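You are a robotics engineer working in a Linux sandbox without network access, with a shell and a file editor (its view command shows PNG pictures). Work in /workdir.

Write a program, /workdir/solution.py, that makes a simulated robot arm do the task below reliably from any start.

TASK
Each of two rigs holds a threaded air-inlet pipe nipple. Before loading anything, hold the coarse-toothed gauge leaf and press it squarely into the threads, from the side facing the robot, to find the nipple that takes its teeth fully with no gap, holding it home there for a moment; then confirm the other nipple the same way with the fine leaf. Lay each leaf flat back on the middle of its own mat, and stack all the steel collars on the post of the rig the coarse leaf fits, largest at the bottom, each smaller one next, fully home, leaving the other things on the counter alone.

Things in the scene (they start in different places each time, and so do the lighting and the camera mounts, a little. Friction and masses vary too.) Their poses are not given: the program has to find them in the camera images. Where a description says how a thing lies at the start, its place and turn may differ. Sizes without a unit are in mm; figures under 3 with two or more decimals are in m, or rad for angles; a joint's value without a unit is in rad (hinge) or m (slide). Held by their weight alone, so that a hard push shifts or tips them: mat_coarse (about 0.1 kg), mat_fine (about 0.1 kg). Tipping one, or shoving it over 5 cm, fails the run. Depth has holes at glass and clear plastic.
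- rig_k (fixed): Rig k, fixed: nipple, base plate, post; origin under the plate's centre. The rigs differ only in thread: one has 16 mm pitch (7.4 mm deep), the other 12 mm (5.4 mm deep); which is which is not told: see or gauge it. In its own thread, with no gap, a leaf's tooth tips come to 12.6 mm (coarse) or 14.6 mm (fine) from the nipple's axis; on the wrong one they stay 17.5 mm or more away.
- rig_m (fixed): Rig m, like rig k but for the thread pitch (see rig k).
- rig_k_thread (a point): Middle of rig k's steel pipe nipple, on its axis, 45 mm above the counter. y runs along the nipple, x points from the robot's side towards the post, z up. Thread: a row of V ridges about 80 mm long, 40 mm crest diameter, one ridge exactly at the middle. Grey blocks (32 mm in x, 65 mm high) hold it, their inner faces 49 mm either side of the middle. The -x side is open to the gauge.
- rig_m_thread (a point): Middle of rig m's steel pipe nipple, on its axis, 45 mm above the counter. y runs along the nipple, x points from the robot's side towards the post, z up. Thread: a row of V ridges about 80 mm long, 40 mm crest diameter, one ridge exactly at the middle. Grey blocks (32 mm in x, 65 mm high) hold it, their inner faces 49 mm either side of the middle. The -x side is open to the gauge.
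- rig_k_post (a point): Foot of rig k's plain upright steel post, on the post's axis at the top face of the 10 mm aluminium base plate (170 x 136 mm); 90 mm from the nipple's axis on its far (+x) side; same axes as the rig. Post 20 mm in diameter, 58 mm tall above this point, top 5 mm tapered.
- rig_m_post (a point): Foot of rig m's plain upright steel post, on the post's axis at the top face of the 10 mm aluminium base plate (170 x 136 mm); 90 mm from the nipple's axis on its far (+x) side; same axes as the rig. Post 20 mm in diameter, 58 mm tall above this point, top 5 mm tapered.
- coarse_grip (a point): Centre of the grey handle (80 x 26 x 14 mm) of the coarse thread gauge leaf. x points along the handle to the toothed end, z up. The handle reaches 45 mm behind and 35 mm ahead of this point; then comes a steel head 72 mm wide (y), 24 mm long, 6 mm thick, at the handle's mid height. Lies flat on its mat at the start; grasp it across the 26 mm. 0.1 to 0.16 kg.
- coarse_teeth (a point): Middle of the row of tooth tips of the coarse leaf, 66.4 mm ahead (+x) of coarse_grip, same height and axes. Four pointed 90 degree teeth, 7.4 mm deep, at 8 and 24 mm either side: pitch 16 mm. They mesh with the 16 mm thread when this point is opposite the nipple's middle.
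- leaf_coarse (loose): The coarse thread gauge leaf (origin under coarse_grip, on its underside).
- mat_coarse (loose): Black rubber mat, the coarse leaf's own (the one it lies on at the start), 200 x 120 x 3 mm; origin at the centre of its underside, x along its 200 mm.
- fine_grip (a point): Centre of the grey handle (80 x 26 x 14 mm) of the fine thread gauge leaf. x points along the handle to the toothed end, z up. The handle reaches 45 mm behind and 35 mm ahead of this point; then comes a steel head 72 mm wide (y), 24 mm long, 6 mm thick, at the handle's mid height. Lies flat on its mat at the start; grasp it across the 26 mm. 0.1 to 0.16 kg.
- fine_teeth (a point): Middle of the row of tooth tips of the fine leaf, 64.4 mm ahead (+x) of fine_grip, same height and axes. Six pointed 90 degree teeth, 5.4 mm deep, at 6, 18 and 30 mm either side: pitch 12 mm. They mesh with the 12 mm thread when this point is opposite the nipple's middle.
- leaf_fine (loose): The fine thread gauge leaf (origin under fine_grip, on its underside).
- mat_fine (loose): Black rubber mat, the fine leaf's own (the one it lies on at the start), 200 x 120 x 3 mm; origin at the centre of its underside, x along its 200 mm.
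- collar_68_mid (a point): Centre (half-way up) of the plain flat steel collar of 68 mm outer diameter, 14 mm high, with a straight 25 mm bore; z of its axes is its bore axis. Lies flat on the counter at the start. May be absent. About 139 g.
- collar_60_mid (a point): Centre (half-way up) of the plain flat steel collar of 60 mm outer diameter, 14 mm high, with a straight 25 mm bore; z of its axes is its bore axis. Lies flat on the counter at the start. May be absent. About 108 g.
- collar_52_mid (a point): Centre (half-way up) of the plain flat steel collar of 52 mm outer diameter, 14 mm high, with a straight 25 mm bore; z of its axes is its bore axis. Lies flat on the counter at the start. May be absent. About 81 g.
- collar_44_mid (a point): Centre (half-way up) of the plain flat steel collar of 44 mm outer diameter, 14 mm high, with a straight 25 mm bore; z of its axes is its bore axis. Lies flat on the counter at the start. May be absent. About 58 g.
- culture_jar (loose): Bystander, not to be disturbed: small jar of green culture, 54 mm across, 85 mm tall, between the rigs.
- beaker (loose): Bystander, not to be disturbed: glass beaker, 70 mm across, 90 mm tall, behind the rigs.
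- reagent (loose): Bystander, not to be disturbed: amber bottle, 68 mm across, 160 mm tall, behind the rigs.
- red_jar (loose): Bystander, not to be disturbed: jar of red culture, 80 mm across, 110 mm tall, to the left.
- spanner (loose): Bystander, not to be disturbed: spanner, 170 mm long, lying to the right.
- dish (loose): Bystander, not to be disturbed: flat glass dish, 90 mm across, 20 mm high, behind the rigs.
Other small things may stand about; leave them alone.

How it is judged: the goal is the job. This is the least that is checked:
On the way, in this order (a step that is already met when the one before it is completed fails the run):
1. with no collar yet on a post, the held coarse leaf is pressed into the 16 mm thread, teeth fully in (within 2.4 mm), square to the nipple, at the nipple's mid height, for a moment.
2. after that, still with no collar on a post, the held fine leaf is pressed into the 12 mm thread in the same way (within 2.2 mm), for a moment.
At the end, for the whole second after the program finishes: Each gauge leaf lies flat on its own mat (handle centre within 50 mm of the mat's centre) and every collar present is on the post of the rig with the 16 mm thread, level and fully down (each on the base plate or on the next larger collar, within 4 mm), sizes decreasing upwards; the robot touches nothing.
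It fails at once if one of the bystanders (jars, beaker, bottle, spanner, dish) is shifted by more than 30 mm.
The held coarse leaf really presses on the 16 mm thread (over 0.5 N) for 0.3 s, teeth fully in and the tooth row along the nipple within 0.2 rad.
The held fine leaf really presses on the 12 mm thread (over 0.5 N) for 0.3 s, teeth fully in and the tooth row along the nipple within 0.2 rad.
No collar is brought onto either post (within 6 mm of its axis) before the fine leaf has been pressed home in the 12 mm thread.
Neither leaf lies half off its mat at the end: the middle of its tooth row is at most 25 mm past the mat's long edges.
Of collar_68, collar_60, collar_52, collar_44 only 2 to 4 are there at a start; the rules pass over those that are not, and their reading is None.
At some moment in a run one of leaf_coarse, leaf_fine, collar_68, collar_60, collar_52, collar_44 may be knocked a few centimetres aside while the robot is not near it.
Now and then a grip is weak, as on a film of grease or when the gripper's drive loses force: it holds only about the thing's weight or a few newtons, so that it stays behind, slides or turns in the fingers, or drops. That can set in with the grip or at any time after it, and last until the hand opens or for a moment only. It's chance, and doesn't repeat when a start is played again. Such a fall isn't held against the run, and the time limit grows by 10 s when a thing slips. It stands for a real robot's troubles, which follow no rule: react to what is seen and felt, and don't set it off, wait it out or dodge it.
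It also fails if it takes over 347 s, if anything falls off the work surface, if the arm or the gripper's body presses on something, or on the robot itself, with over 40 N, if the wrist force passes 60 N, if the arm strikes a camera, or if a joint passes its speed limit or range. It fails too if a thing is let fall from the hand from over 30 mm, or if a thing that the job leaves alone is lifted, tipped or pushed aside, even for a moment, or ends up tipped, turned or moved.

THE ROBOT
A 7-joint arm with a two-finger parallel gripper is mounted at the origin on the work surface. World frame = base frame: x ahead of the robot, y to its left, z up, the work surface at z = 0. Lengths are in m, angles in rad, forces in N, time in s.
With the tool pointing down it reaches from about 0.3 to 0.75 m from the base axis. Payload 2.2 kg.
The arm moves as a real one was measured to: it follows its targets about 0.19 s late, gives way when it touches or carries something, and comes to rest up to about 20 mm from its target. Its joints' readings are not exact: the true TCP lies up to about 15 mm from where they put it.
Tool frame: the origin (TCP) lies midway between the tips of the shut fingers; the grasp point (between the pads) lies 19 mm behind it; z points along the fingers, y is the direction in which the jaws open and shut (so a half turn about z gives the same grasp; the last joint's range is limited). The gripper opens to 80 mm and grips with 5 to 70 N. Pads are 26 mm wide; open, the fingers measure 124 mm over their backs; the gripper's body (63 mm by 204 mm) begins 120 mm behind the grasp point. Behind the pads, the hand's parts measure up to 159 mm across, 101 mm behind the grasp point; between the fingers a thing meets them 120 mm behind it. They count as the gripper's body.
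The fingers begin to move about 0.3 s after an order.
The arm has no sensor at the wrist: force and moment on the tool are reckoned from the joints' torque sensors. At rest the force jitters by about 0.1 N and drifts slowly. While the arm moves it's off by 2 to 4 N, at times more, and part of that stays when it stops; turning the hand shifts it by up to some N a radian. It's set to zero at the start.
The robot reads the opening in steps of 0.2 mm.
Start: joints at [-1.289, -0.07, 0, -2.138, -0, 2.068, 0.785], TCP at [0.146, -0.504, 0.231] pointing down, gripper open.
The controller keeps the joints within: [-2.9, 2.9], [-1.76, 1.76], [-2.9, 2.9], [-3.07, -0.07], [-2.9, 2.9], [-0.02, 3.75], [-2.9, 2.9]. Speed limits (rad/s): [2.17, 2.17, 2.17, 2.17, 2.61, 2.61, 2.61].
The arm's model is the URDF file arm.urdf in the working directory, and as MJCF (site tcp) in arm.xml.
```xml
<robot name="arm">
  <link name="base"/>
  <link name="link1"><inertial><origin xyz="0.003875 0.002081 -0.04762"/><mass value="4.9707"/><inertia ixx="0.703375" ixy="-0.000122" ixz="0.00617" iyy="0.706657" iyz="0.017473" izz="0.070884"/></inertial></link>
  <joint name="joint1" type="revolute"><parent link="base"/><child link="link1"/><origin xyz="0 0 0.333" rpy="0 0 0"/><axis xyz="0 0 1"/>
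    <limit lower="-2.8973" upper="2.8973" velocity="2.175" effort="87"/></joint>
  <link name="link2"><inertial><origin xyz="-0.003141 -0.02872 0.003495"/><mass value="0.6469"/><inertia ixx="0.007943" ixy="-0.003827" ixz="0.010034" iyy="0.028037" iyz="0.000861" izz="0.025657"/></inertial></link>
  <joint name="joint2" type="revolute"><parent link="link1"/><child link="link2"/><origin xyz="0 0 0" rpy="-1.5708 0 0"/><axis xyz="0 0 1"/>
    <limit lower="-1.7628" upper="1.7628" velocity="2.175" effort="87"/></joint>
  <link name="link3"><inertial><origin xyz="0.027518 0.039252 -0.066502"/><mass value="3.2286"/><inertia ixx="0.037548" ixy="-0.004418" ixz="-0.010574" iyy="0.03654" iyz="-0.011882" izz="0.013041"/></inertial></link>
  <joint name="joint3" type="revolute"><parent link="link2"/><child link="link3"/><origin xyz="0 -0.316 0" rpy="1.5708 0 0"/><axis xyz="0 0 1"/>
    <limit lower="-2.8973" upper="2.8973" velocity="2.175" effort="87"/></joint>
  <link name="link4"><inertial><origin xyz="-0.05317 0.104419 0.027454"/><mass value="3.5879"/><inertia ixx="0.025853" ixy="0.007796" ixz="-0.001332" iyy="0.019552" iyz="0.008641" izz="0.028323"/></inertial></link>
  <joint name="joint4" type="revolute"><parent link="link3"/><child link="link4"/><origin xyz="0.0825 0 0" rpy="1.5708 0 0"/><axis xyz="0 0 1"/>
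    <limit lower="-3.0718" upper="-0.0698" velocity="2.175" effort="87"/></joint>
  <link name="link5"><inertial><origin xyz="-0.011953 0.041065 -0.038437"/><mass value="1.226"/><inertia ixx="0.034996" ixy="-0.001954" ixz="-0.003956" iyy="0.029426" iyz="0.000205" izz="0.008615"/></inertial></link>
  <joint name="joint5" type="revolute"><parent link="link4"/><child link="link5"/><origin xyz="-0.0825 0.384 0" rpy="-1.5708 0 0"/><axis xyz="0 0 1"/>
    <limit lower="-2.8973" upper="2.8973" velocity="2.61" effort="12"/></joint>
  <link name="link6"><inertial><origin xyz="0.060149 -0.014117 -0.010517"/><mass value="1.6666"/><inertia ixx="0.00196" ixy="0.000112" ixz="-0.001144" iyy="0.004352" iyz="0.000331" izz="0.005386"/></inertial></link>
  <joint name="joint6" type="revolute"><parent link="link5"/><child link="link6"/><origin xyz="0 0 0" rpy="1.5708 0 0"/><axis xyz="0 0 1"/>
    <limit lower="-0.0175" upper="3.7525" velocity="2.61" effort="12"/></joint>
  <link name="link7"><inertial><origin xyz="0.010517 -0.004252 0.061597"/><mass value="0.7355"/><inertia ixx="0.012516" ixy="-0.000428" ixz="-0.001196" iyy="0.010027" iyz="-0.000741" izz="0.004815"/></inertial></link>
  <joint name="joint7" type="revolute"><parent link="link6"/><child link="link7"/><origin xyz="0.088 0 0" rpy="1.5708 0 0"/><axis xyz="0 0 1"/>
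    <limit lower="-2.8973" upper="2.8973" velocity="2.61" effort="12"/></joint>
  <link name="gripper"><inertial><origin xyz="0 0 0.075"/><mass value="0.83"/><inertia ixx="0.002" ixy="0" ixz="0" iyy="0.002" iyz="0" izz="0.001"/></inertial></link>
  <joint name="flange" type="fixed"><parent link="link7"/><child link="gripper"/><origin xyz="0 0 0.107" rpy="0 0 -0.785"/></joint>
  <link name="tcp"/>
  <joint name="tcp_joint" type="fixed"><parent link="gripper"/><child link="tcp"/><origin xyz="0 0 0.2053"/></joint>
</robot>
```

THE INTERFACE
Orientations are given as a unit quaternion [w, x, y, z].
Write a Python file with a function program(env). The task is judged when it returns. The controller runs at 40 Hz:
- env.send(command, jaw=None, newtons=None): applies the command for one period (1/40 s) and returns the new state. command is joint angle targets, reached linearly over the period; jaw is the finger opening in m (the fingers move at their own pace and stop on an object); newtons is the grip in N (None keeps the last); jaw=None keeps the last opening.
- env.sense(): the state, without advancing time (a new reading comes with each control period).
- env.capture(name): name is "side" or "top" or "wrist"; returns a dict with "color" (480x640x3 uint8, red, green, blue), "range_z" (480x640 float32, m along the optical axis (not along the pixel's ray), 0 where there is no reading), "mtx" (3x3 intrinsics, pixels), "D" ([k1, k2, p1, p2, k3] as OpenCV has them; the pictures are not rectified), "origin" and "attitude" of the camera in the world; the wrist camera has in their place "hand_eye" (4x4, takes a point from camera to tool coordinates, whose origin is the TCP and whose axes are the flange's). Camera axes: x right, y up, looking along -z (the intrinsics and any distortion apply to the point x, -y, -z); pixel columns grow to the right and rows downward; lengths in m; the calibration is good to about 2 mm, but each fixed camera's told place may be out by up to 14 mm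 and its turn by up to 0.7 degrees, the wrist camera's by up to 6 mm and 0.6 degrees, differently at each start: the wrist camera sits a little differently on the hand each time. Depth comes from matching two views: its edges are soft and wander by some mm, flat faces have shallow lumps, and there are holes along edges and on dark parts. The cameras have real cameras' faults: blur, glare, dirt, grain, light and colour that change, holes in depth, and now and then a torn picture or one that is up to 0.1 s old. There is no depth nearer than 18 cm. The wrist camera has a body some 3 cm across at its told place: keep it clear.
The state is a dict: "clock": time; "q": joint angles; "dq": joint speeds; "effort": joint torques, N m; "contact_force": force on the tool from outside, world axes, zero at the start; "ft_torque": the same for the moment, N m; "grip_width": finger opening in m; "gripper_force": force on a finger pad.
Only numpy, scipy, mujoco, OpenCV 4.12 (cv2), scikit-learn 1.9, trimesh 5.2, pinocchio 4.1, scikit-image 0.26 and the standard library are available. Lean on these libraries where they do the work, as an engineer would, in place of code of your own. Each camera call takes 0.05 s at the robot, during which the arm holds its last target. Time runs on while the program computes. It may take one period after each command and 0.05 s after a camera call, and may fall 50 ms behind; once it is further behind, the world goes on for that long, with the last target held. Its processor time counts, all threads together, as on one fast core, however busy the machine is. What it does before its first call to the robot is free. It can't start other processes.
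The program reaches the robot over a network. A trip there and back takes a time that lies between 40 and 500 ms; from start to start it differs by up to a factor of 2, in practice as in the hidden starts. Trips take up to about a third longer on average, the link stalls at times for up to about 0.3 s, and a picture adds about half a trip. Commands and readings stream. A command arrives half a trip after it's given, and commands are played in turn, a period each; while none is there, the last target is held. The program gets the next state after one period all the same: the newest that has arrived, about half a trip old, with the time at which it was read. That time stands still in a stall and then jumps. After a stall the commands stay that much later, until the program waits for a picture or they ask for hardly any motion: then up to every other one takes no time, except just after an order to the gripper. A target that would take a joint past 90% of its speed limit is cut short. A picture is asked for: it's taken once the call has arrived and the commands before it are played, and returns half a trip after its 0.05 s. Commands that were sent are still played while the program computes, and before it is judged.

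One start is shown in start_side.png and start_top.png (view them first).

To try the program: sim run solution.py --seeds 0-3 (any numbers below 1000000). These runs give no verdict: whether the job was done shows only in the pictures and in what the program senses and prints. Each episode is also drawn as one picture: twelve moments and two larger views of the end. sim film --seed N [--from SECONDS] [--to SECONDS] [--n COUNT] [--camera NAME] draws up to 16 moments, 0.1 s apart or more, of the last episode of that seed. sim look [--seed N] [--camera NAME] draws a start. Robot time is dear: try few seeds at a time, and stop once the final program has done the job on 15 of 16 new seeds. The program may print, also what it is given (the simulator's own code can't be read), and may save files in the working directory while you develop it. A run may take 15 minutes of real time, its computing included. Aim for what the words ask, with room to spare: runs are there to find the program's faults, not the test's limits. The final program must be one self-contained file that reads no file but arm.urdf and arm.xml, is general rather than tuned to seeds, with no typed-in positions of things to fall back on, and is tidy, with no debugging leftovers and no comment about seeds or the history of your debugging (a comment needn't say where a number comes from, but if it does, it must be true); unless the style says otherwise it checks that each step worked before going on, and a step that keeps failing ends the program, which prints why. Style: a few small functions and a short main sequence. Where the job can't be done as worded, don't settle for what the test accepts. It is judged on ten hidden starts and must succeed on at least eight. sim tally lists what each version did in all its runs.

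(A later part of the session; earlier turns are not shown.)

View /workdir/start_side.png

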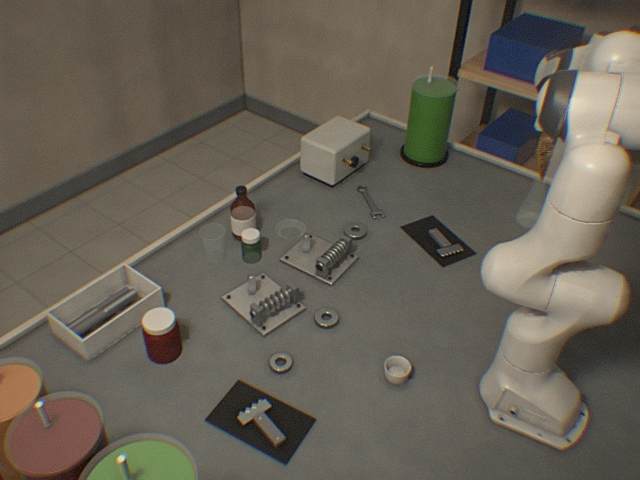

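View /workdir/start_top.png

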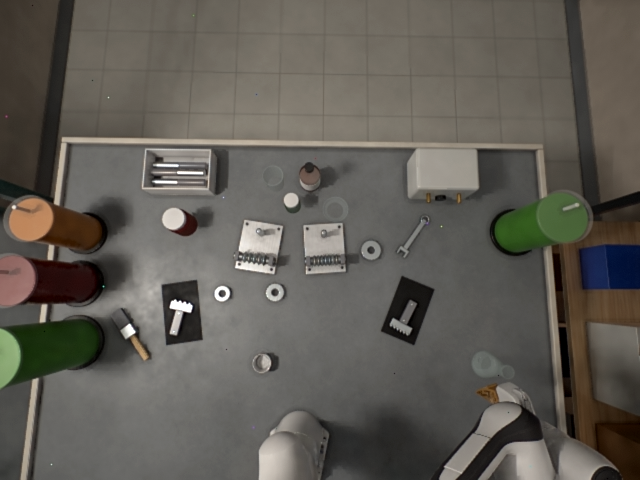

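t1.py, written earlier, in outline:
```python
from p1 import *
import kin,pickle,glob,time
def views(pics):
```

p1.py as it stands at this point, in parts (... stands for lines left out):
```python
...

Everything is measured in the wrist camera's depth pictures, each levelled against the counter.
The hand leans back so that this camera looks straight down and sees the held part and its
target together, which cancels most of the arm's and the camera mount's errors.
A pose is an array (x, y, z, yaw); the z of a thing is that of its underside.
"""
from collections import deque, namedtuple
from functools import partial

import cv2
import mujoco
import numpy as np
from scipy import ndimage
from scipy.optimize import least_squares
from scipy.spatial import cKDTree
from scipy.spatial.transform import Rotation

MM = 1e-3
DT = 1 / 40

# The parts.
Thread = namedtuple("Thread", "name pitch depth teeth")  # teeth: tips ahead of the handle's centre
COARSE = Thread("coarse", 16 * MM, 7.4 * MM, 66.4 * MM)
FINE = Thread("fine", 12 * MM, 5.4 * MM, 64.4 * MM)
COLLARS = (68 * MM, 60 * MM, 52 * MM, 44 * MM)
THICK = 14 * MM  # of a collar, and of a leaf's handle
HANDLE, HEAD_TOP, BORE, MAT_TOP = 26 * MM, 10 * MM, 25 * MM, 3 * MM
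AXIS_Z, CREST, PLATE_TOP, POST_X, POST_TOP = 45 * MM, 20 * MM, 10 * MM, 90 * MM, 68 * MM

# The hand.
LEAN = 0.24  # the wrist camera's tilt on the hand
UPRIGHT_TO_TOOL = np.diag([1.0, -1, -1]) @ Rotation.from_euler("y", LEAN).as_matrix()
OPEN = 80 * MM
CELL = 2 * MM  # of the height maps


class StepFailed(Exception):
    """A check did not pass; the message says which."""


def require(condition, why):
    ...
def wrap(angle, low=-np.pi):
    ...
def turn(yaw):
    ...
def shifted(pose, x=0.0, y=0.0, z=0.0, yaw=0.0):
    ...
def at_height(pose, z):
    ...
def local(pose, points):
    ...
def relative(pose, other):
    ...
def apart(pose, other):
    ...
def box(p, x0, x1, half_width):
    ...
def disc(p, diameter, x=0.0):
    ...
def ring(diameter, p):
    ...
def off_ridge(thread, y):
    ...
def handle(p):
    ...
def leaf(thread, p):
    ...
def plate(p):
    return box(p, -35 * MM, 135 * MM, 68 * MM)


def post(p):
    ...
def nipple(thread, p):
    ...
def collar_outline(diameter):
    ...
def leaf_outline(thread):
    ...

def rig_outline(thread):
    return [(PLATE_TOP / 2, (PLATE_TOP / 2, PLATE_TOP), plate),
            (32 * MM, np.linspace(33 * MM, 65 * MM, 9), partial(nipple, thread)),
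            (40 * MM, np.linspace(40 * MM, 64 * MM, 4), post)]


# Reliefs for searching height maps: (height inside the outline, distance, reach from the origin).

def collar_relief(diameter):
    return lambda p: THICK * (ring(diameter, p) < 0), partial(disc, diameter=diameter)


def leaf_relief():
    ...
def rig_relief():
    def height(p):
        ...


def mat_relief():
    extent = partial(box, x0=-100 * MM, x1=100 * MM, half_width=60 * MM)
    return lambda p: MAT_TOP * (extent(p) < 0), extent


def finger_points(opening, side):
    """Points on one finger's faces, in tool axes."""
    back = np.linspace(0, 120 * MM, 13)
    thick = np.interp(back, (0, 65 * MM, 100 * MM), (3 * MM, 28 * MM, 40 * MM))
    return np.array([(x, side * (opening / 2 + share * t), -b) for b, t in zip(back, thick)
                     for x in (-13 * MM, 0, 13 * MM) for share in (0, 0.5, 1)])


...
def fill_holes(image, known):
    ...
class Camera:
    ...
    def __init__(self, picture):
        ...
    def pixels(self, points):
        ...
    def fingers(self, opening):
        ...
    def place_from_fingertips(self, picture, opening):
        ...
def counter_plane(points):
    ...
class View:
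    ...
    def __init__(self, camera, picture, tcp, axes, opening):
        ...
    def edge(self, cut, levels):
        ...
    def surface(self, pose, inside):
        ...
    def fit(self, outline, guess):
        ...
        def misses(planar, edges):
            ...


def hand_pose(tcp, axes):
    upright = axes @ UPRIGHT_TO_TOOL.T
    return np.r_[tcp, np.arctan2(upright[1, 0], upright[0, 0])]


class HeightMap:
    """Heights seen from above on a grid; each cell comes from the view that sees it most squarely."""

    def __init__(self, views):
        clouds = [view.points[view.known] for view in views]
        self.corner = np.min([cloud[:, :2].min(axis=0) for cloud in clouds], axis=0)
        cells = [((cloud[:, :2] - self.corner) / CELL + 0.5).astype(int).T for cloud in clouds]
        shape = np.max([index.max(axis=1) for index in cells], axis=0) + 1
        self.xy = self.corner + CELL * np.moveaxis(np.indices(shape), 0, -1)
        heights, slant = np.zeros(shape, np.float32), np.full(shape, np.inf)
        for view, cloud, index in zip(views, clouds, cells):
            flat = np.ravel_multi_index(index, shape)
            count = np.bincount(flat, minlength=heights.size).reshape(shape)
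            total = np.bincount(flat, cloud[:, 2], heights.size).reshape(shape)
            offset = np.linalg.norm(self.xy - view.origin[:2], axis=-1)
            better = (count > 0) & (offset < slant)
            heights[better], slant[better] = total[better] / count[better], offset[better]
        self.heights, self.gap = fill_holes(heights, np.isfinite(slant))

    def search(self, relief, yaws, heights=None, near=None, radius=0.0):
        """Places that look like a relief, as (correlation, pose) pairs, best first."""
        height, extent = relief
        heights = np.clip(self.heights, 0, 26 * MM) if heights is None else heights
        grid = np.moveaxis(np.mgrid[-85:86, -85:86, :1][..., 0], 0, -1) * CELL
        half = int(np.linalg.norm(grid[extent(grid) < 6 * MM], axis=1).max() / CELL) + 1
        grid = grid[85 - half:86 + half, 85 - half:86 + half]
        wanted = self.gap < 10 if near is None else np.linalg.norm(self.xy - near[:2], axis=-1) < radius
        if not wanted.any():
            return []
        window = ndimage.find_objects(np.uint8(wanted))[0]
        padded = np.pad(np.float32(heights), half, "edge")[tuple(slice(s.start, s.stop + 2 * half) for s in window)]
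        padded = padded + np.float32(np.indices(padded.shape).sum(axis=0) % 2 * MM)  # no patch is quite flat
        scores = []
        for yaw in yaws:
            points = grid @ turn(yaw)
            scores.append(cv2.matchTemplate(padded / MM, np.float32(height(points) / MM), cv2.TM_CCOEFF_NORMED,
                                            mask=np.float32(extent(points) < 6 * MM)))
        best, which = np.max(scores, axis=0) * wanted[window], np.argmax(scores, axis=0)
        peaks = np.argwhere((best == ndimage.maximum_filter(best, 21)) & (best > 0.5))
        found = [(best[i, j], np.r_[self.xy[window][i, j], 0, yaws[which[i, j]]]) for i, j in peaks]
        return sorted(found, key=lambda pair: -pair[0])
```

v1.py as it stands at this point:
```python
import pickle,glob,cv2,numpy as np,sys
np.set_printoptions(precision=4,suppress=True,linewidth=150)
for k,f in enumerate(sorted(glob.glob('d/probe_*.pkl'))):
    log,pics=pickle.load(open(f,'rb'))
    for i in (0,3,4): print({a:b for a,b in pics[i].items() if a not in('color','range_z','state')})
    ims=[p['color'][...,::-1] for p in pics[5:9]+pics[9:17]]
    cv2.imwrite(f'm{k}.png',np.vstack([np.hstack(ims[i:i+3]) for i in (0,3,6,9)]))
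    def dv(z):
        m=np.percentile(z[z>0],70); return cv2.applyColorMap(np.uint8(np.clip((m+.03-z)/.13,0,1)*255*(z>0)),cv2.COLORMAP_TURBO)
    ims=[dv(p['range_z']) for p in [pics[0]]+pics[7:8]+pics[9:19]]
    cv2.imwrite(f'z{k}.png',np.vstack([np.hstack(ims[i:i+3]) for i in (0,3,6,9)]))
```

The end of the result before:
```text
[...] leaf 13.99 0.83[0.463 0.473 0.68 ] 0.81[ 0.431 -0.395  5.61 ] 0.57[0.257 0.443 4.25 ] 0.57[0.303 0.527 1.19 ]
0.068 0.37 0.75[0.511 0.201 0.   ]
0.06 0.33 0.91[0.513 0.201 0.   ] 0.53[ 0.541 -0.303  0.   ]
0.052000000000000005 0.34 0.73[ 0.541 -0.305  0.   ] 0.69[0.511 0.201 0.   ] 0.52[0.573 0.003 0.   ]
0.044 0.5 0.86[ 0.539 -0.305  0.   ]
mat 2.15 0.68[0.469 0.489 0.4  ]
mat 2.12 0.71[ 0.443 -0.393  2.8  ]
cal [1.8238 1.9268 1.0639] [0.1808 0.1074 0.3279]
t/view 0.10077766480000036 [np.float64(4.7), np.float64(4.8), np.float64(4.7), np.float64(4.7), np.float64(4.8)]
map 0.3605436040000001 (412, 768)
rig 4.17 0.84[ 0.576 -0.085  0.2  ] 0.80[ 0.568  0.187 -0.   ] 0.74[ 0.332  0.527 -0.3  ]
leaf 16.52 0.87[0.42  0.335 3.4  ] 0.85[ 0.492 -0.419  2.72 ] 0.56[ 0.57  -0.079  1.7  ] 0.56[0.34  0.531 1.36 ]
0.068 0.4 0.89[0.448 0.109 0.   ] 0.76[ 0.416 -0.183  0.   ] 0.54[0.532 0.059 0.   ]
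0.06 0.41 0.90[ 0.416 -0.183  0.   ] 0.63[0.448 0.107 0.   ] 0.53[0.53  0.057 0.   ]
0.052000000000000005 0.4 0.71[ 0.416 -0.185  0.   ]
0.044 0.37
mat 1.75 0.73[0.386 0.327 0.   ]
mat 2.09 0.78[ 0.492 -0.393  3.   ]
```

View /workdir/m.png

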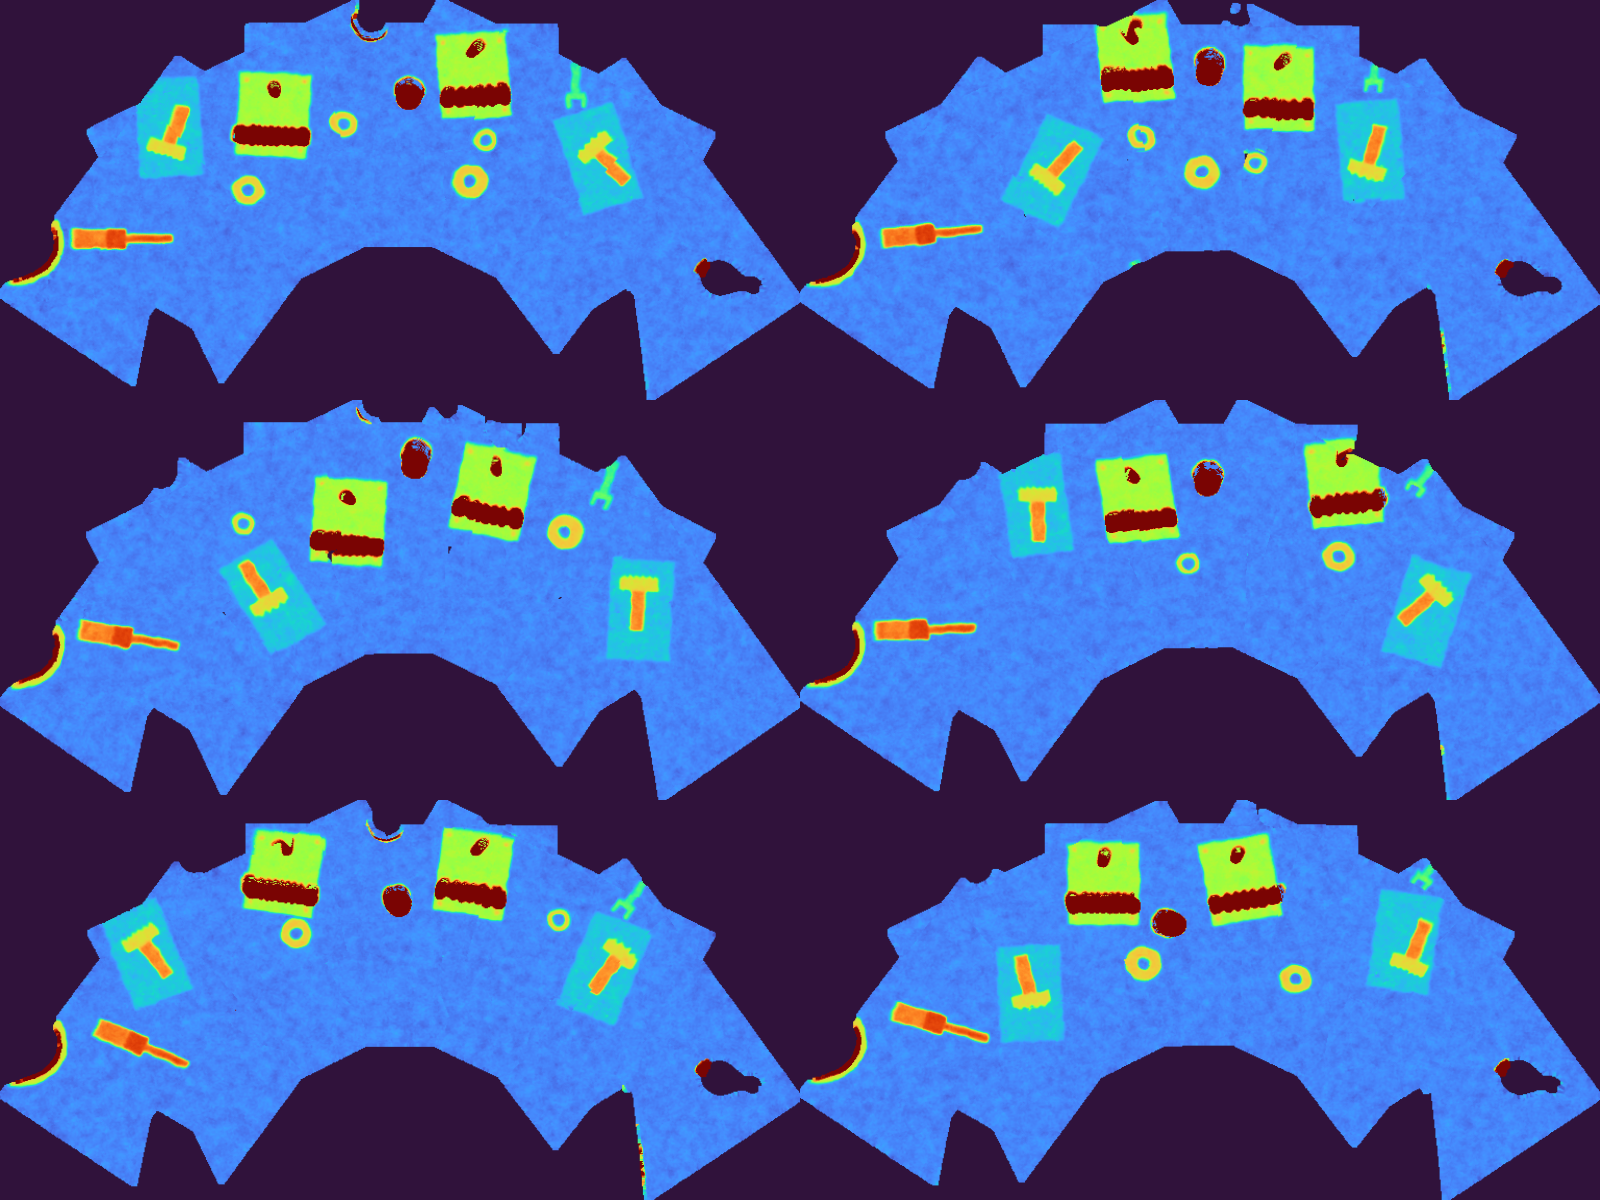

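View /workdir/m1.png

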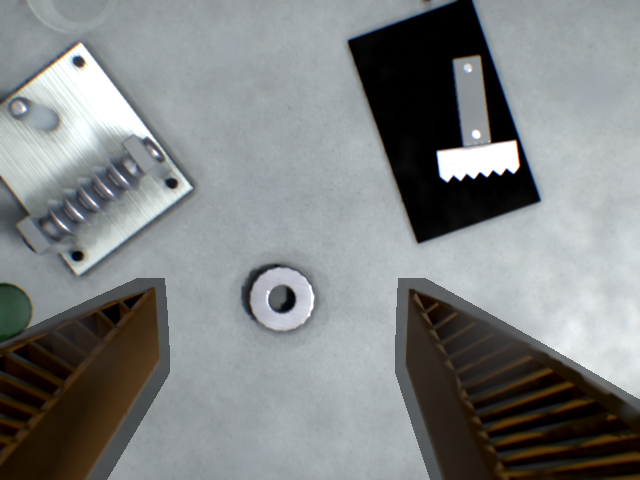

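```bash
cd /workdir; python - <<'E'
s=open('p1.py').read()
i=s.index('class HeightMap')
s=s[:i]+'''class HeightMap:
    """A view's heights on a level grid."""

    def __init__(self, view, cell):
        cloud = view.points[::2, ::2][view.known[::2, ::2]]
        index = np.int64((cloud[:, :2] - cloud[:, :2].min(axis=0)) / cell + 0.5).T
        shape = index.max(axis=1) + 1
        flat = np.ravel_multi_index(index, shape)
        count, total = (np.bincount(flat, weights, shape.prod()).reshape(shape) for weights in (None, cloud[:, 2]))
        self.heights, self.gap = fill_holes(np.float32(total / np.maximum(count, 1)), count > 0)
        self.xy = cloud[:, :2].min(axis=0) + cell * np.moveaxis(np.indices(shape), 0, -1)
        self.cell = cell

    def search(self, relief, yaws, ceiling=26 * MM):
        """Places that look like a relief, as (correlation, pose) pairs."""
        heights = np.clip(self.heights, 0, ceiling) / MM
        correlate = partial(cv2.filter2D, ddepth=-1, borderType=cv2.BORDER_REPLICATE)
        scores = []
        for yaw in yaws:
            weight, pattern = template(relief, yaw, self.cell)
            variance = correlate(heights ** 2, kernel=weight) - correlate(heights, kernel=weight) ** 2
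            scores.append(correlate(heights, kernel=pattern) / np.sqrt(np.maximum(variance, 1)))
        best, which = np.max(scores, axis=0) * (self.gap < 4), np.argmax(scores, axis=0)
        peaks = np.argwhere((best == ndimage.maximum_filter(best, 11)) & (best > 0.5))
        return [(best[i, j], np.r_[self.xy[i, j], 0, yaws[which[i, j]]]) for i, j in peaks]


@cache
def template(relief, yaw, cell):
    """Averaging weights over a relief and a rim round it, and its pattern with unit variance."""
    half = int(0.17 / cell)
    grid = np.moveaxis(np.mgrid[-half:half + 1, -half:half + 1, :1][..., 0], 0, -1) * cell @ turn(yaw)
    height, distance = relief(grid)
    inside = distance < 7 * MM
    reach = abs(np.argwhere(inside) - half).max()
    window = np.s_[half - reach:half + reach + 1, half - reach:half + reach + 1]
    weight, height = inside[window] / inside.sum(), height[window] - height[inside].mean()
    return np.float32(weight), np.float32(weight * height / np.sqrt((weight * height ** 2).sum()))
'''
a=s.index('# Reliefs for'); b=s.index('def finger_points')
s=s[:a]+'''# Reliefs for searching height maps: each gives heights and the distance to its rim.

@cache
def collar_relief(diameter):
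    return lambda p: (THICK * (ring(diameter, p) < 0), disc(p, diameter))


def leaf_relief(p):
    return np.maximum(THICK * (handle(p) < 0), HEAD_TOP * (leaf(FINE, p) < 0)), leaf(FINE, p)


def rig_relief(p):
    tall = (post(p) < 0) | (box(p, -17 * MM, 17 * MM, 66 * MM) < 0)
    return np.maximum(PLATE_TOP * (plate(p) < 0), 26 * MM * tall), plate(p)


def mat_relief(p):
    distance = box(p, -100 * MM, 100 * MM, 60 * MM)
    return MAT_TOP * (distance < 0), distance - 5 * MM


'''+s[b:]
s=s.replace('import partial','import cache, partial')
open('p1.py','w').write(s)
E
cat > t2.py <<'E'
from t1 import *
import p1
cv2.setNumThreads(1)
def overlay(cam,v,outline,pose,im):
    for cut,levels,dist in outline:
        r=v.points-v.origin; d=np.min([dist(local(pose,v.origin+r*((pose[2]+z-v.origin[2])/r[...,2:]))) for z in levels],0)
        im[abs(d)<.0003]=(255,255,255)
def hv(v,top=.07): return cv2.applyColorMap(np.uint8(np.clip((v.points[...,2]+.005)/top,0,1)*255*v.known),cv2.COLORMAP_TURBO)
if __name__=='__main__':
  out=[]
  for f in sorted(glob.glob('d/probe_*.pkl')):
    pics=pickle.load(open(f,'rb'))[1][9:]; cam,V=views(pics)
    for k,v in enumerate(V):
        t=time.process_time(); H=HeightMap(v,.003); im=hv(v); n=0
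        R=H.search(rig_relief,np.arange(-.6,.61,.1)); L=H.search(leaf_relief,np.arange(0,6.28,.17)); Cs=[(s,p,d) for d in COLLARS for s,p in H.search(collar_relief(d),[0])]
        print(k,'t',time.process_time()-t)
        for s,p in R:
            if s>.75:
                t=time.process_time(); r=[v.fit(rig_outline(th),p) for th in (COARSE,FINE)]; print(' rig',round(s,2),p,r,time.process_time()-t); j=int(r[1][1]>r[0][1]); overlay(cam,v,rig_outline((COARSE,FINE)[j]),r[j][0],im); n=1
        for s,p in L:
            if s>.7:
                p[2]=.003; r=[v.fit(leaf_outline(th),p) for th in (COARSE,FINE)]; print(' leaf',round(s,2),p,r);j=int(r[1][1]>r[0][1]); overlay(cam,v,leaf_outline((COARSE,FINE)[j]),r[j][0],im); n=1
        for s,p,d in Cs:
            if s>.78:
                r=[v.fit(collar_outline(e),p) for e in COLLARS]; print(' col',round(s,2),round(d,3),p,np.array([x[1]/(np.pi*(e+BORE)) for x,e in zip(r,COLLARS)])); overlay(cam,v,collar_outline(d),r[COLLARS.index(d)][0],im)
        if n: out.append(im)
  out=(out+[0*im]*9)[:9]
  cv2.imwrite('m.png',np.vstack([np.hstack(out[i:i+3]) for i in (0,3,6)]))
E
export OMP_NUM_THREADS=1 OPENBLAS_NUM_THREADS=1; python t2.py
```

View /workdir/m.png

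```text
cal [ 4.2817 -1.0593 -0.474 ] [0.2086 0.1051 0.604 ]
t/view 0.13783740849999998 [np.float64(5.0), np.float64(4.6), np.float64(4.7), np.float64(4.4), np.float64(4.7), np.float64(4.3), np.float64(4.3), np.float64(4.4), np.float64(5.0), np.float64(4.7)]
0 t 2.58086754
 leaf 0.75 [ 0.5136 -0.2892  0.003   0.34  ] [(array([ 0.5125, -0.2893,  0.003 ,  0.2838]), np.float64(0.14925113213515942)), (array([ 0.5124, -0.2894,  0.003 ,  0.2832]), np.float64(0.14678199007940912))]
1 t 1.8515877300000003
2 t 1.8729504389999985
 leaf 0.87 [ 0.5194 -0.2881  0.003   0.34  ] [(array([ 0.5175, -0.2888,  0.003 ,  0.305 ]), np.float64(0.29944198425768787)), (array([ 0.5176, -0.2889,  0.003 ,  0.3038]), np.float64(0.256414791787938))]
 col 0.91 0.06 [ 0.5134 -0.1171  0.      0.    ] [0.2412 0.7371 0.3074 0.2528]
 col 0.83 0.044 [0.5194 0.0209 0.     0.    ] [0.1843 0.1719 0.2223 0.6241]
3 t 1.525146135
 col 0.92 0.06 [ 0.5143 -0.117   0.      0.    ] [0.2363 0.7783 0.2926 0.3193]
4 t 1.7805498960000001
 rig 0.79 [ 0.4801  0.1812  0.     -0.2   ] [(array([ 0.4836,  0.1831,  0.    , -0.2113]), np.float64(0.4968021397685976)), (array([ 0.4822,  0.1834,  0.    , -0.2115]), np.float64(0.36209183286225516))] 0.2846578320000006
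 leaf 0.71 [0.4111 0.3342 0.003  3.23  ] [(array([0.4112, 0.3326, 0.003 , 3.211 ]), np.float64(0.0951624842313217)), (array([0.411 , 0.3326, 0.003 , 3.2064]), np.float64(0.09636265412495851))]
 col 0.86 0.044 [0.5251 0.0222 0.     0.    ] [0.2059 0.1844 0.2442 0.7854]
5 t 1.2626797969999988
 rig 0.78 [ 0.4784  0.182   0.     -0.2   ] [(array([ 0.4835,  0.1845,  0.    , -0.2065]), np.float64(0.4547823223030823)), (array([ 0.4805,  0.1849,  0.    , -0.2053]), np.float64(0.361372765725461))] 0.24695277700000062
 col 0.85 0.044 [0.5264 0.023  0.     0.    ] [0.2334 0.2226 0.1923 0.7422]
6 t 1.2670995850000004
 rig 0.78 [ 0.4853  0.1831  0.     -0.2   ] [(array([ 0.4836,  0.1848,  0.    , -0.2044]), np.float64(0.5183016390890854)), (array([ 0.4797,  0.1858,  0.    , -0.2069]), np.float64(0.3901287229110928))] 0.1804553079999991
7 t 1.3788951940000018
 rig 0.82 [ 0.481   0.1858  0.     -0.2   ] [(array([ 0.4837,  0.1846,  0.    , -0.2039]), np.float64(0.3742595093007612)), (array([ 0.4835,  0.1847,  0.    , -0.2042]), np.float64(0.3130329101565677))] 0.1566586000000001
8 t 1.7837300750000011
 rig 0.81 [ 0.4884  0.1868  0.     -0.2   ] [(array([ 0.4862,  0.1863,  0.    , -0.2284]), np.float64(0.32386412492030237)), (array([ 0.4843,  0.1871,  0.    , -0.2422]), np.float64(0.239972051059539))] 0.1510823049999992
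 leaf 0.91 [0.4134 0.3368 0.003  3.23  ] [(array([0.4145, 0.3359, 0.003 , 3.2031]), np.float64(0.21949174160454626)), (array([0.4144, 0.3359, 0.003 , 3.2027]), np.float64(0.24964106712458162))]
9 t 1.1921343160000006
 leaf 0.93 [0.4142 0.3385 0.003  3.23  ] [(array([0.4142, 0.3378, 0.003 , 3.2079]), np.float64(0.25931158182682623)), (array([0.4142, 0.3378, 0.003 , 3.2106]), np.float64(0.29218936224975417))]
cal [2.7125 4.2344 0.9062] [0.1418 0.0659 0.3047]
t/view 0.07037452779999995 [np.float64(6.5), np.float64(5.8), np.float64(6.3), np.float64(5.6), np.float64(6.2), np.float64(5.6), np.float64(5.6), np.float64(5.6), np.float64(6.6), np.float64(5.8)]
0 t 1.5272151909999998
 rig 0.79 [ 0.457  -0.1602  0.     -0.1   ] [(array([ 0.4583, -0.1593,  0.    , -0.1089]), np.float64(0.2812866113779715)), (array([ 0.4558, -0.159 ,  0.    , -0.1088]), np.float64(0.2452479605866995))] 0.13120025599999963
 leaf 0.79 [ 0.454  -0.4242  0.003   5.78  ] [(array([ 0.4559, -0.4247,  0.003 ,  5.7707]), np.float64(0.18414972111749117)), (array([ 0.4559, -0.4247,  0.003 ,  5.7707]), np.float64(0.18414972111749117))]
1 t 1.436238164999999
2 t 1.602621654
 rig 0.81 [ 0.4613 -0.1591  0.     -0.1   ] [(array([ 0.4648, -0.1588,  0.    , -0.115 ]), np.float64(0.5271791352057356)), (array([ 0.4642, -0.1587,  0.    , -0.1148]), np.float64(0.4297691162512889))] 0.15714169200000327
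 col 0.93 0.06 [ 0.5423 -0.0271  0.      0.    ] [0.1931 0.6886 0.2478 0.2626]
 col 0.82 0.044 [0.4673 0.0089 0.     0.    ] [0.1631 0.1758 0.1869 0.5955]
3 t 1.1690957379999958
 col 0.79 0.044 [0.4678 0.0124 0.     0.    ] [0.1879 0.2056 0.1819 0.5057]
4 t 1.8188442040000012
 col 0.89 0.068 [0.4427 0.1597 0.     0.    ] [0.635  0.2741 0.2089 0.2331]
 col 0.87 0.06 [ 0.5477 -0.0263  0.      0.    ] [0.2305 0.6835 0.2701 0.2599]
 col 0.83 0.044 [0.4727 0.0127 0.     0.    ] [0.1951 0.1972 0.2353 0.6857]
5 t 1.3716480860000004
 col 0.9 0.068 [0.4406 0.164  0.     0.    ] [0.5894 0.2401 0.2406 0.2685]
 col 0.83 0.044 [0.4736 0.011  0.     0.    ] [0.2125 0.2325 0.1677 0.6633]
6 t 1.174819595999999
 col 0.94 0.068 [0.4417 0.1629 0.     0.    ] [0.6766 0.2559 0.2625 0.2929]
 col 0.86 0.044 [0.4747 0.0129 0.     0.    ] [0.1723 0.1885 0.2084 0.5934]
7 t 1.292061346000004
 col 0.91 0.068 [0.4412 0.1637 0.     0.    ] [0.6205 0.2215 0.2325 0.2595]
8 t 1.5650334040000047
 col 0.9 0.068 [0.445 0.164 0.    0.   ] [0.6765 0.2439 0.2433 0.2716]
9 t 1.441119779999994
```

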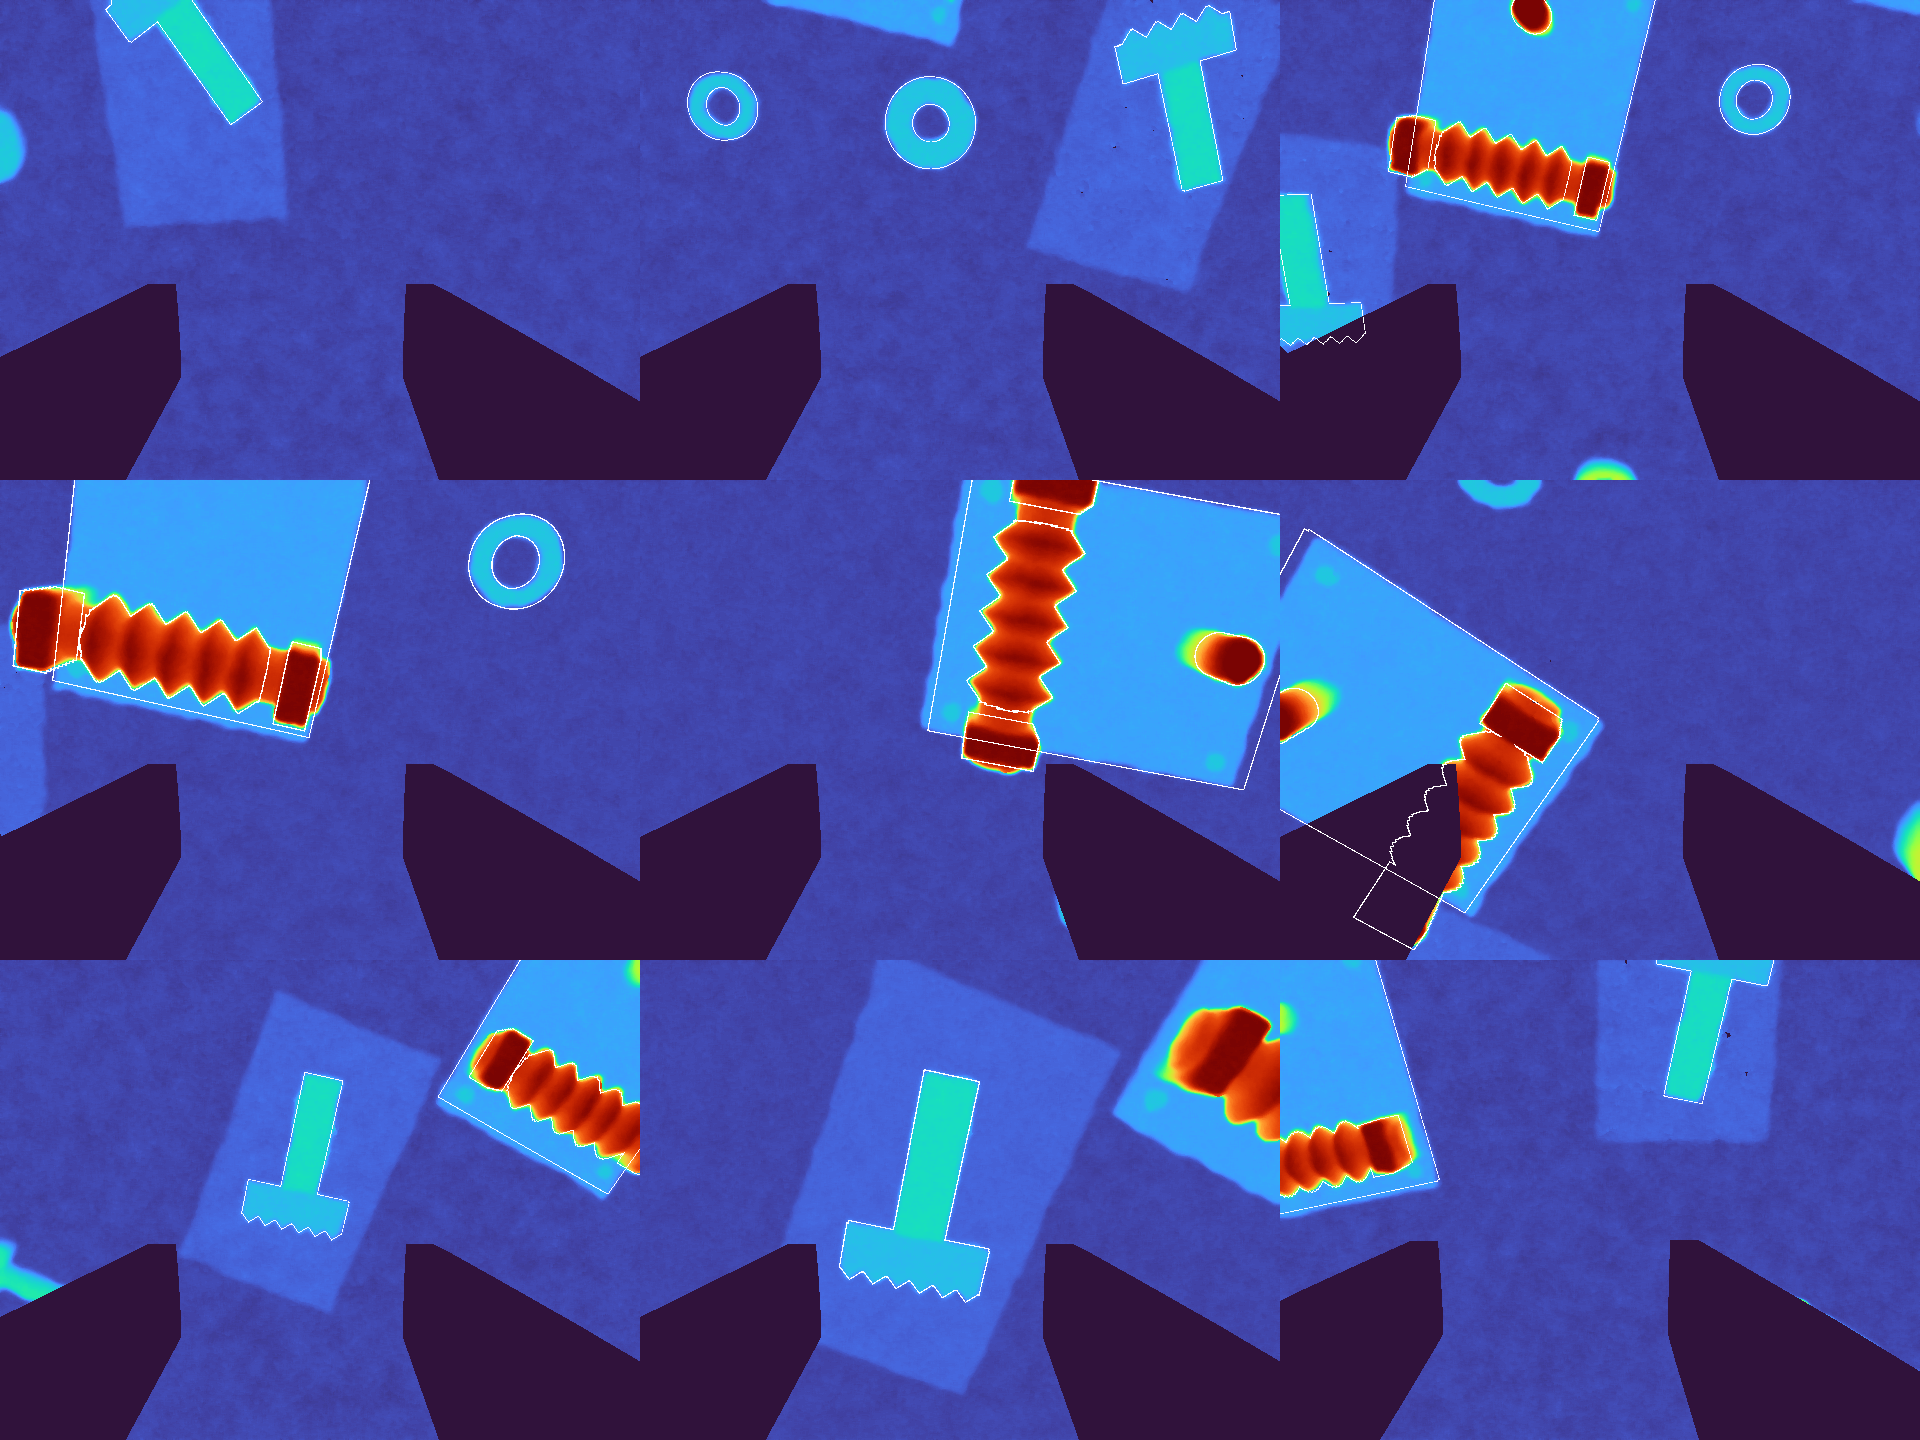

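```bash
cd /workdir; python - <<'E'
s=open('p1.py').read()
s=s.replace('-35 * MM, 135 * MM','-40 * MM, 130 * MM').replace('from scipy.optimize','from scipy.interpolate import CubicSpline\nfrom scipy.optimize').replace('from scipy.spatial import','from scipy.signal import fftconvolve\nfrom scipy.spatial import')
a=s.index('    def search(self')
s=s[:a]+'''    def search(self, relief, turns, ceiling=26 * MM):
        """Places that look like a relief at one of the turns, as (correlation, pose) pairs."""
        weights, patterns = templates(relief, turns)
        heights = np.pad(np.clip(self.heights, 0, ceiling) / np.float32(MM), weights.shape[1] // 2, "edge")[None]
        correlate = partial(fftconvolve, mode="valid", axes=(1, 2))
        variance = correlate(heights ** 2, weights) - correlate(heights, weights) ** 2
        scores = correlate(heights, patterns) / np.sqrt(np.maximum(variance, 1))
        best, which = scores.max(axis=0) * (self.gap < 4), scores.argmax(axis=0)
        peaks = np.argwhere((best == ndimage.maximum_filter(best, 11)) & (best > 0.5))
        return [(best[i, j], np.r_[self.xy[i, j], 0, turns[which[i, j]]]) for i, j in peaks]


@cache
def templates(relief, turns):
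    """Per turn, flipped for convolving: averaging weights over a relief and its rim, and its unit pattern."""
    grid = -CELL * np.moveaxis(np.mgrid[-45:46, -45:46, :1][..., 0], 0, -1)
    height, distance = relief(np.array([grid @ turn(yaw) for yaw in turns]))
    inside = distance < 7 * MM
    weights = inside / inside.sum(axis=(1, 2), keepdims=True)
    height = height - (weights * height).sum(axis=(1, 2), keepdims=True)
    patterns = weights * height / np.sqrt((weights * height ** 2).sum(axis=(1, 2), keepdims=True))
    spare = np.flatnonzero(inside.any(axis=(0, 1)) | inside.any(axis=(0, 2)))
    spare = min(spare[0], 90 - spare[-1])
    return (np.float32(kernel[:, spare:91 - spare, spare:91 - spare]) for kernel in (weights, patterns))
'''
s=s.replace("return (np.float32(kernel[:, spare:91 - spare, spare:91 - spare]) for kernel in (weights, patterns))","return [np.float32(kernel[:, spare:91 - spare, spare:91 - spare]) for kernel in (weights, patterns)]")
s=s.replace('def __init__(self, view, cell)','def __init__(self, view)').replace('/ cell + 0.5','/ CELL + 0.5').replace('+ cell * np.move','+ CELL * np.move').replace('        self.cell = cell\n','').replace('CELL = 2 * MM','CELL = 4 * MM')
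open('p1.py','w').write(s)
E
cat > p2.py <<'E'


# ---------------------------------------------------------------- moving

class Kinematics:
    def __init__(self):
        self.model = mujoco.MjModel.from_xml_path("arm.xml")
        self.data = mujoco.MjData(self.model)
        self.low, self.high = self.model.jnt_range.T + [[0.12], [-0.12]]

    def tool(self, joints):
        self.data.qpos[:] = joints
        mujoco.mj_kinematics(self.model, self.data)
        return self.data.site_xpos[0].copy(), self.data.site_xmat[0].reshape(3, 3).copy()

    def jacobian(self, joints):
        self.tool(joints)
        mujoco.mj_comPos(self.model, self.data)
        jacobian = np.zeros((6, 7))
        mujoco.mj_jacSite(self.model, self.data, jacobian[:3], jacobian[3:], 0)
        return jacobian

    def miss(self, joints, tcp, axes):
        """The shift and turn that would take the tool from these joints to a place and axes."""
        now_tcp, now_axes = self.tool(joints)
        return np.r_[tcp - now_tcp, Rotation.from_matrix(axes @ now_axes.T).as_rotvec()]

    def solve(self, tcp, axes, seed):
        """Joints for a tool pose; the elbow swings aside only where the last joint runs out of range."""
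        weight, elbow = np.r_[1, 1, 1, 0.3, 0.3, 0.3], 0.002 * np.eye(7)[2]
        result = least_squares(lambda q: np.r_[weight * self.miss(q, tcp, axes), elbow @ q],
                               np.clip(seed, self.low + 1e-3, self.high - 1e-3),
                               lambda q: np.vstack([-weight[:, None] * self.jacobian(q), elbow]),
                               bounds=(self.low, self.high), method="dogbox", max_nfev=30)
        require(abs(result.fun[:6]).max() < 3 * MM, "a pose is out of the arm's reach")
        return result.x


def bearing(pose):
    return np.arctan2(pose[1], pose[0])


def twist(pose):
    """The hand's yaw against its bearing from the base, in the one turn that the wrist can follow."""
    return wrap(pose[3] - bearing(pose), -2.1)


class Robot:
    """Moves the hand between poses, trimming away the soft arm's sag and friction lag."""

    LAG = 13  # periods from a command to the reading of its effect

    def __init__(self, env):
        self.env, self.arm = env, Kinematics()
        self.state = env.sense()
        self.joints = np.array(self.state["q"])
        self.trail = deque([self.joints], self.LAG)
        self.forces = deque([self.state["contact_force"]], 6)
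        self.trim, self.error = np.zeros(7), np.zeros(6)
        self.goal = hand_pose(*self.arm.tool(self.joints))
        self.tilt, self.rise = np.eye(3), 0.0  # what the last picture showed the joint readings to be out by
        self.camera = None
        self.held_width = None

    @property
    def hand(self):
        tcp, axes = self.arm.tool(self.state["q"])
        return hand_pose(tcp - (0, 0, self.rise), self.tilt @ axes)

    @property
    def force(self):
        return np.mean(self.forces, axis=0)

    def step(self, joints, steer=None):
        """One period. `steer` projects onto the directions to correct; without it the trim fades."""
        clock = self.state["clock"]
        self.joints = joints
        self.trail.append(joints)
        self.state = self.env.send(joints + self.trim)
        self.forces.append(self.state["contact_force"])
        self.error = self.arm.miss(self.state["q"], *self.arm.tool(self.trail[0]))
        if steer is None:
            self.trim *= 0.95
        elif self.state["clock"] > clock:
            jacobian = self.arm.jacobian(self.state["q"])
            error = np.r_[steer @ self.error[:3], self.error[3:]]
            closing = (jacobian @ self.state["dq"]) * np.sign(error) > np.repeat((V0, W0), 3)
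            pull = np.where(closing, G1, G2) * np.clip(error, -CAP, CAP)
            self.trim = np.clip(self.trim + DT * np.linalg.lstsq(jacobian, pull, rcond=None)[0], -0.09, 0.09)
        if self.held_width and self.state["grip_width"] < self.held_width - 5 * MM:
            self.held_width = None
            raise StepFailed("the part slipped from the fingers")

    def path(self, goal):
        """Joints along the straight line to a pose, as a function of the share done, and their steepest rate."""
        start = self.goal
        shares = np.linspace(0, 1, 2 + int(np.linalg.norm(goal[:3] - start[:3]) / 0.04
                                           + abs(twist(goal) - twist(start)) / 0.25))
        joints = [self.joints]
        for share in shares[1:]:
            place = start[:3] + share * (goal[:3] - start[:3])
            yaw = bearing(place) + twist(start) + share * (twist(goal) - twist(start))
            joints.append(self.arm.solve(place + (0, 0, self.rise), self.tilt.T @ turn(yaw) @ UPRIGHT_TO_TOOL, joints[-1]))
        spline = CubicSpline(shares, joints)
        return spline, abs(spline(np.linspace(0, 1, 50), 1)).max()

    def move(self, goal, speed=0.3, steer=None, stop=None):
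        """Go straight to a pose; returns whether `stop` ended the move early."""
        start = self.goal
        spline, steepest = self.path(goal)
        seconds = max(np.linalg.norm(goal[:3] - start[:3]) / speed, steepest / 1.1, 0.7 * steepest ** 0.5, 0.2)
        for time in np.linspace(0, 1, int(seconds / DT) + 1)[1:]:
            share = time if stop else time * time * (3 - 2 * time)
            place = start[:3] + share * (goal[:3] - start[:3])
            self.goal = np.r_[place, bearing(place) + twist(start) + share * (twist(goal) - twist(start))]
            self.step(spline(share), steer)
            if stop and stop():
                return True
        return False

    def hold(self, seconds, steer=np.zeros((3, 3))):
        for _ in range(round(seconds / DT)):
            self.step(self.joints, steer)

    def settle(self, within=MM, turned=0.02):
        """Hold the goal until the hand is at rest on it."""
        calm = 0
        for count in range(round(4 / DT)):
            self.step(self.joints, np.eye(3))
            speed = np.linalg.norm(self.arm.jacobian(self.state["q"])[:3] @ self.state["dq"])
            near = abs(self.error[:3]).max() < within and abs(self.error[3:]).max() < turned
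            calm = calm + 1 if near and speed < 4 * MM and count > self.LAG - 4 else 0
            if calm == 3:
                return
        require(abs(self.error[:3]).max() < within + 3 * MM, "the hand does not reach its goal")
E
cat > fake.py <<'E'
import numpy as np, mujoco, collections, kin
class Fake:
    def __init__(s,delay=5,fs=1.,seed=0):
        s.m=mujoco.MjModel.from_xml_path('arm.xml'); s.m.opt.gravity[:]=0; s.m.opt.timestep=.005; s.m.opt.integrator=3
        s.m.dof_frictionloss[:]=np.array([.9,.6,.6,1.1,.7,1.15,.58])*fs; s.m.dof_damping[:]=[4.5,6.2,5.7,4.9,3.7,2.7,1.2]
        s.m.dof_solimp[:,:2]=.999; s.m.dof_solref[:,0]=.01
        s.d=mujoco.MjData(s.m); s.d.qpos[:]=kin.Q0; s.Q=collections.deque([kin.Q0]*delay); s.bias=np.array([-.4,-.66,.32,.38,0,-.14,0]); s.log=[]
    def sense(s): return dict(clock=s.d.time,q=s.d.qpos.copy(),dq=s.d.qvel+np.random.randn(7)*.0007,contact_force=np.zeros(3),grip_width=.08)
    def send(s,q,**k):
        s.Q.append(q.copy()); c=s.Q.popleft(); J=kin.jac(s.d.qpos)
        K=np.diag([40,30,50,25,35,30,10.])+J.T@np.diag([290]*3+[18]*3)@J; D=J.T@np.diag([29]*3+[1.5]*3)@J
        for i in range(5):
            s.d.qfrc_applied[:]=K@(c-s.d.qpos)-D@s.d.qvel-s.bias; mujoco.mj_step(s.m,s.d)
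        s.log.append(kin.fk(s.d.qpos)[:3,3]); return s.sense()
E
cat > t3.py <<'E'
import fake,itertools,sys
exec(open('p1.py').read()+open('p2.py').read())
np.set_printoptions(precision=2,suppress=True,linewidth=170)
def trial(delay,fs):
    rng=np.random.default_rng(0); e=fake.Fake(delay,fs); r=Robot(e); out=[]
    for k in range(6):
        p=np.r_[rng.uniform(.42,.68),rng.uniform(-.2,.2),.135,rng.uniform(-.3,.3)]
        r.move(p); p[2]=.085; r.move(p,.1)
        def st():
            t=e.d.time
            try: r.settle()
            except StepFailed: pass
            t=e.d.time-t; r.hold(.5); return t,np.abs(r.error[:3]).max()*1000
        a=st(); p[:2]+=rng.normal(size=2)*.003; r.move(p,.05); b=st()
        n=len(e.log); q=p.copy(); q[2]=.05; r.move(q,.03,np.diag([1,1,0]),lambda:False); r.hold(.3,np.diag([1,1,0]))
        out.append([*a,*b,np.abs(np.array(e.log[n:])[:,:2]-p[:2]).max()*1000])
    return np.array(out)
for G1,G2,c,v in [(1,1,.01,1),(2,2,.01,1),(1,4,.003,1.5),(1,4,.006,1.5),(1,6,.003,1.5),(.5,6,.003,1.5),(1.5,8,.002,1.5),(1,6,.003,3),(1,3,.006,4)]:
    V0,W0,CAP=v*.001,.01,np.repeat((c,c*6),3)
    o=np.vstack([trial(d,f) for d,f in((4,1),(8,1.2))]); print(G1,G2,c,v,o.mean(0),o.max(0))
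E
export OMP_NUM_THREADS=1 OPENBLAS_NUM_THREADS=1; time python t3.py
```

```text
1 1 0.01 1 [2.21 0.75 2.62 0.85 2.16] [4.   1.92 4.   1.3  5.32]
2 2 0.01 1 [2.22 0.75 1.75 0.67 2.92] [4.   1.37 2.98 1.23 5.71]
1 4 0.003 1.5 [1.95 0.55 1.64 0.58 3.31] [4.   1.24 3.85 0.92 6.66]
1 4 0.006 1.5 [1.52 0.6  1.72 0.58 2.43] [2.07 1.01 4.   0.93 4.6 ]
1 6 0.003 1.5 [1.91 0.75 2.16 0.92 2.88] [4.   1.4  4.   2.38 4.66]
0.5 6 0.003 1.5 [1.73 0.74 1.68 0.73 3.23] [4.   1.93 4.   1.33 5.69]
1.5 8 0.002 1.5 [2.35 1.37 2.79 1.35 3.32] [4.   3.01 4.   3.05 5.77]
1 6 0.003 3 [2.16 0.82 2.67 1.19 2.97] [4.   2.5  4.   2.14 4.85]
1 3 0.006 4 [1.62 0.58 1.73 0.74 2.37] [2.55 1.06 4.   1.56 4.68]

real	0m18.146s
user	0m17.946s
sys	0m0.144s
```

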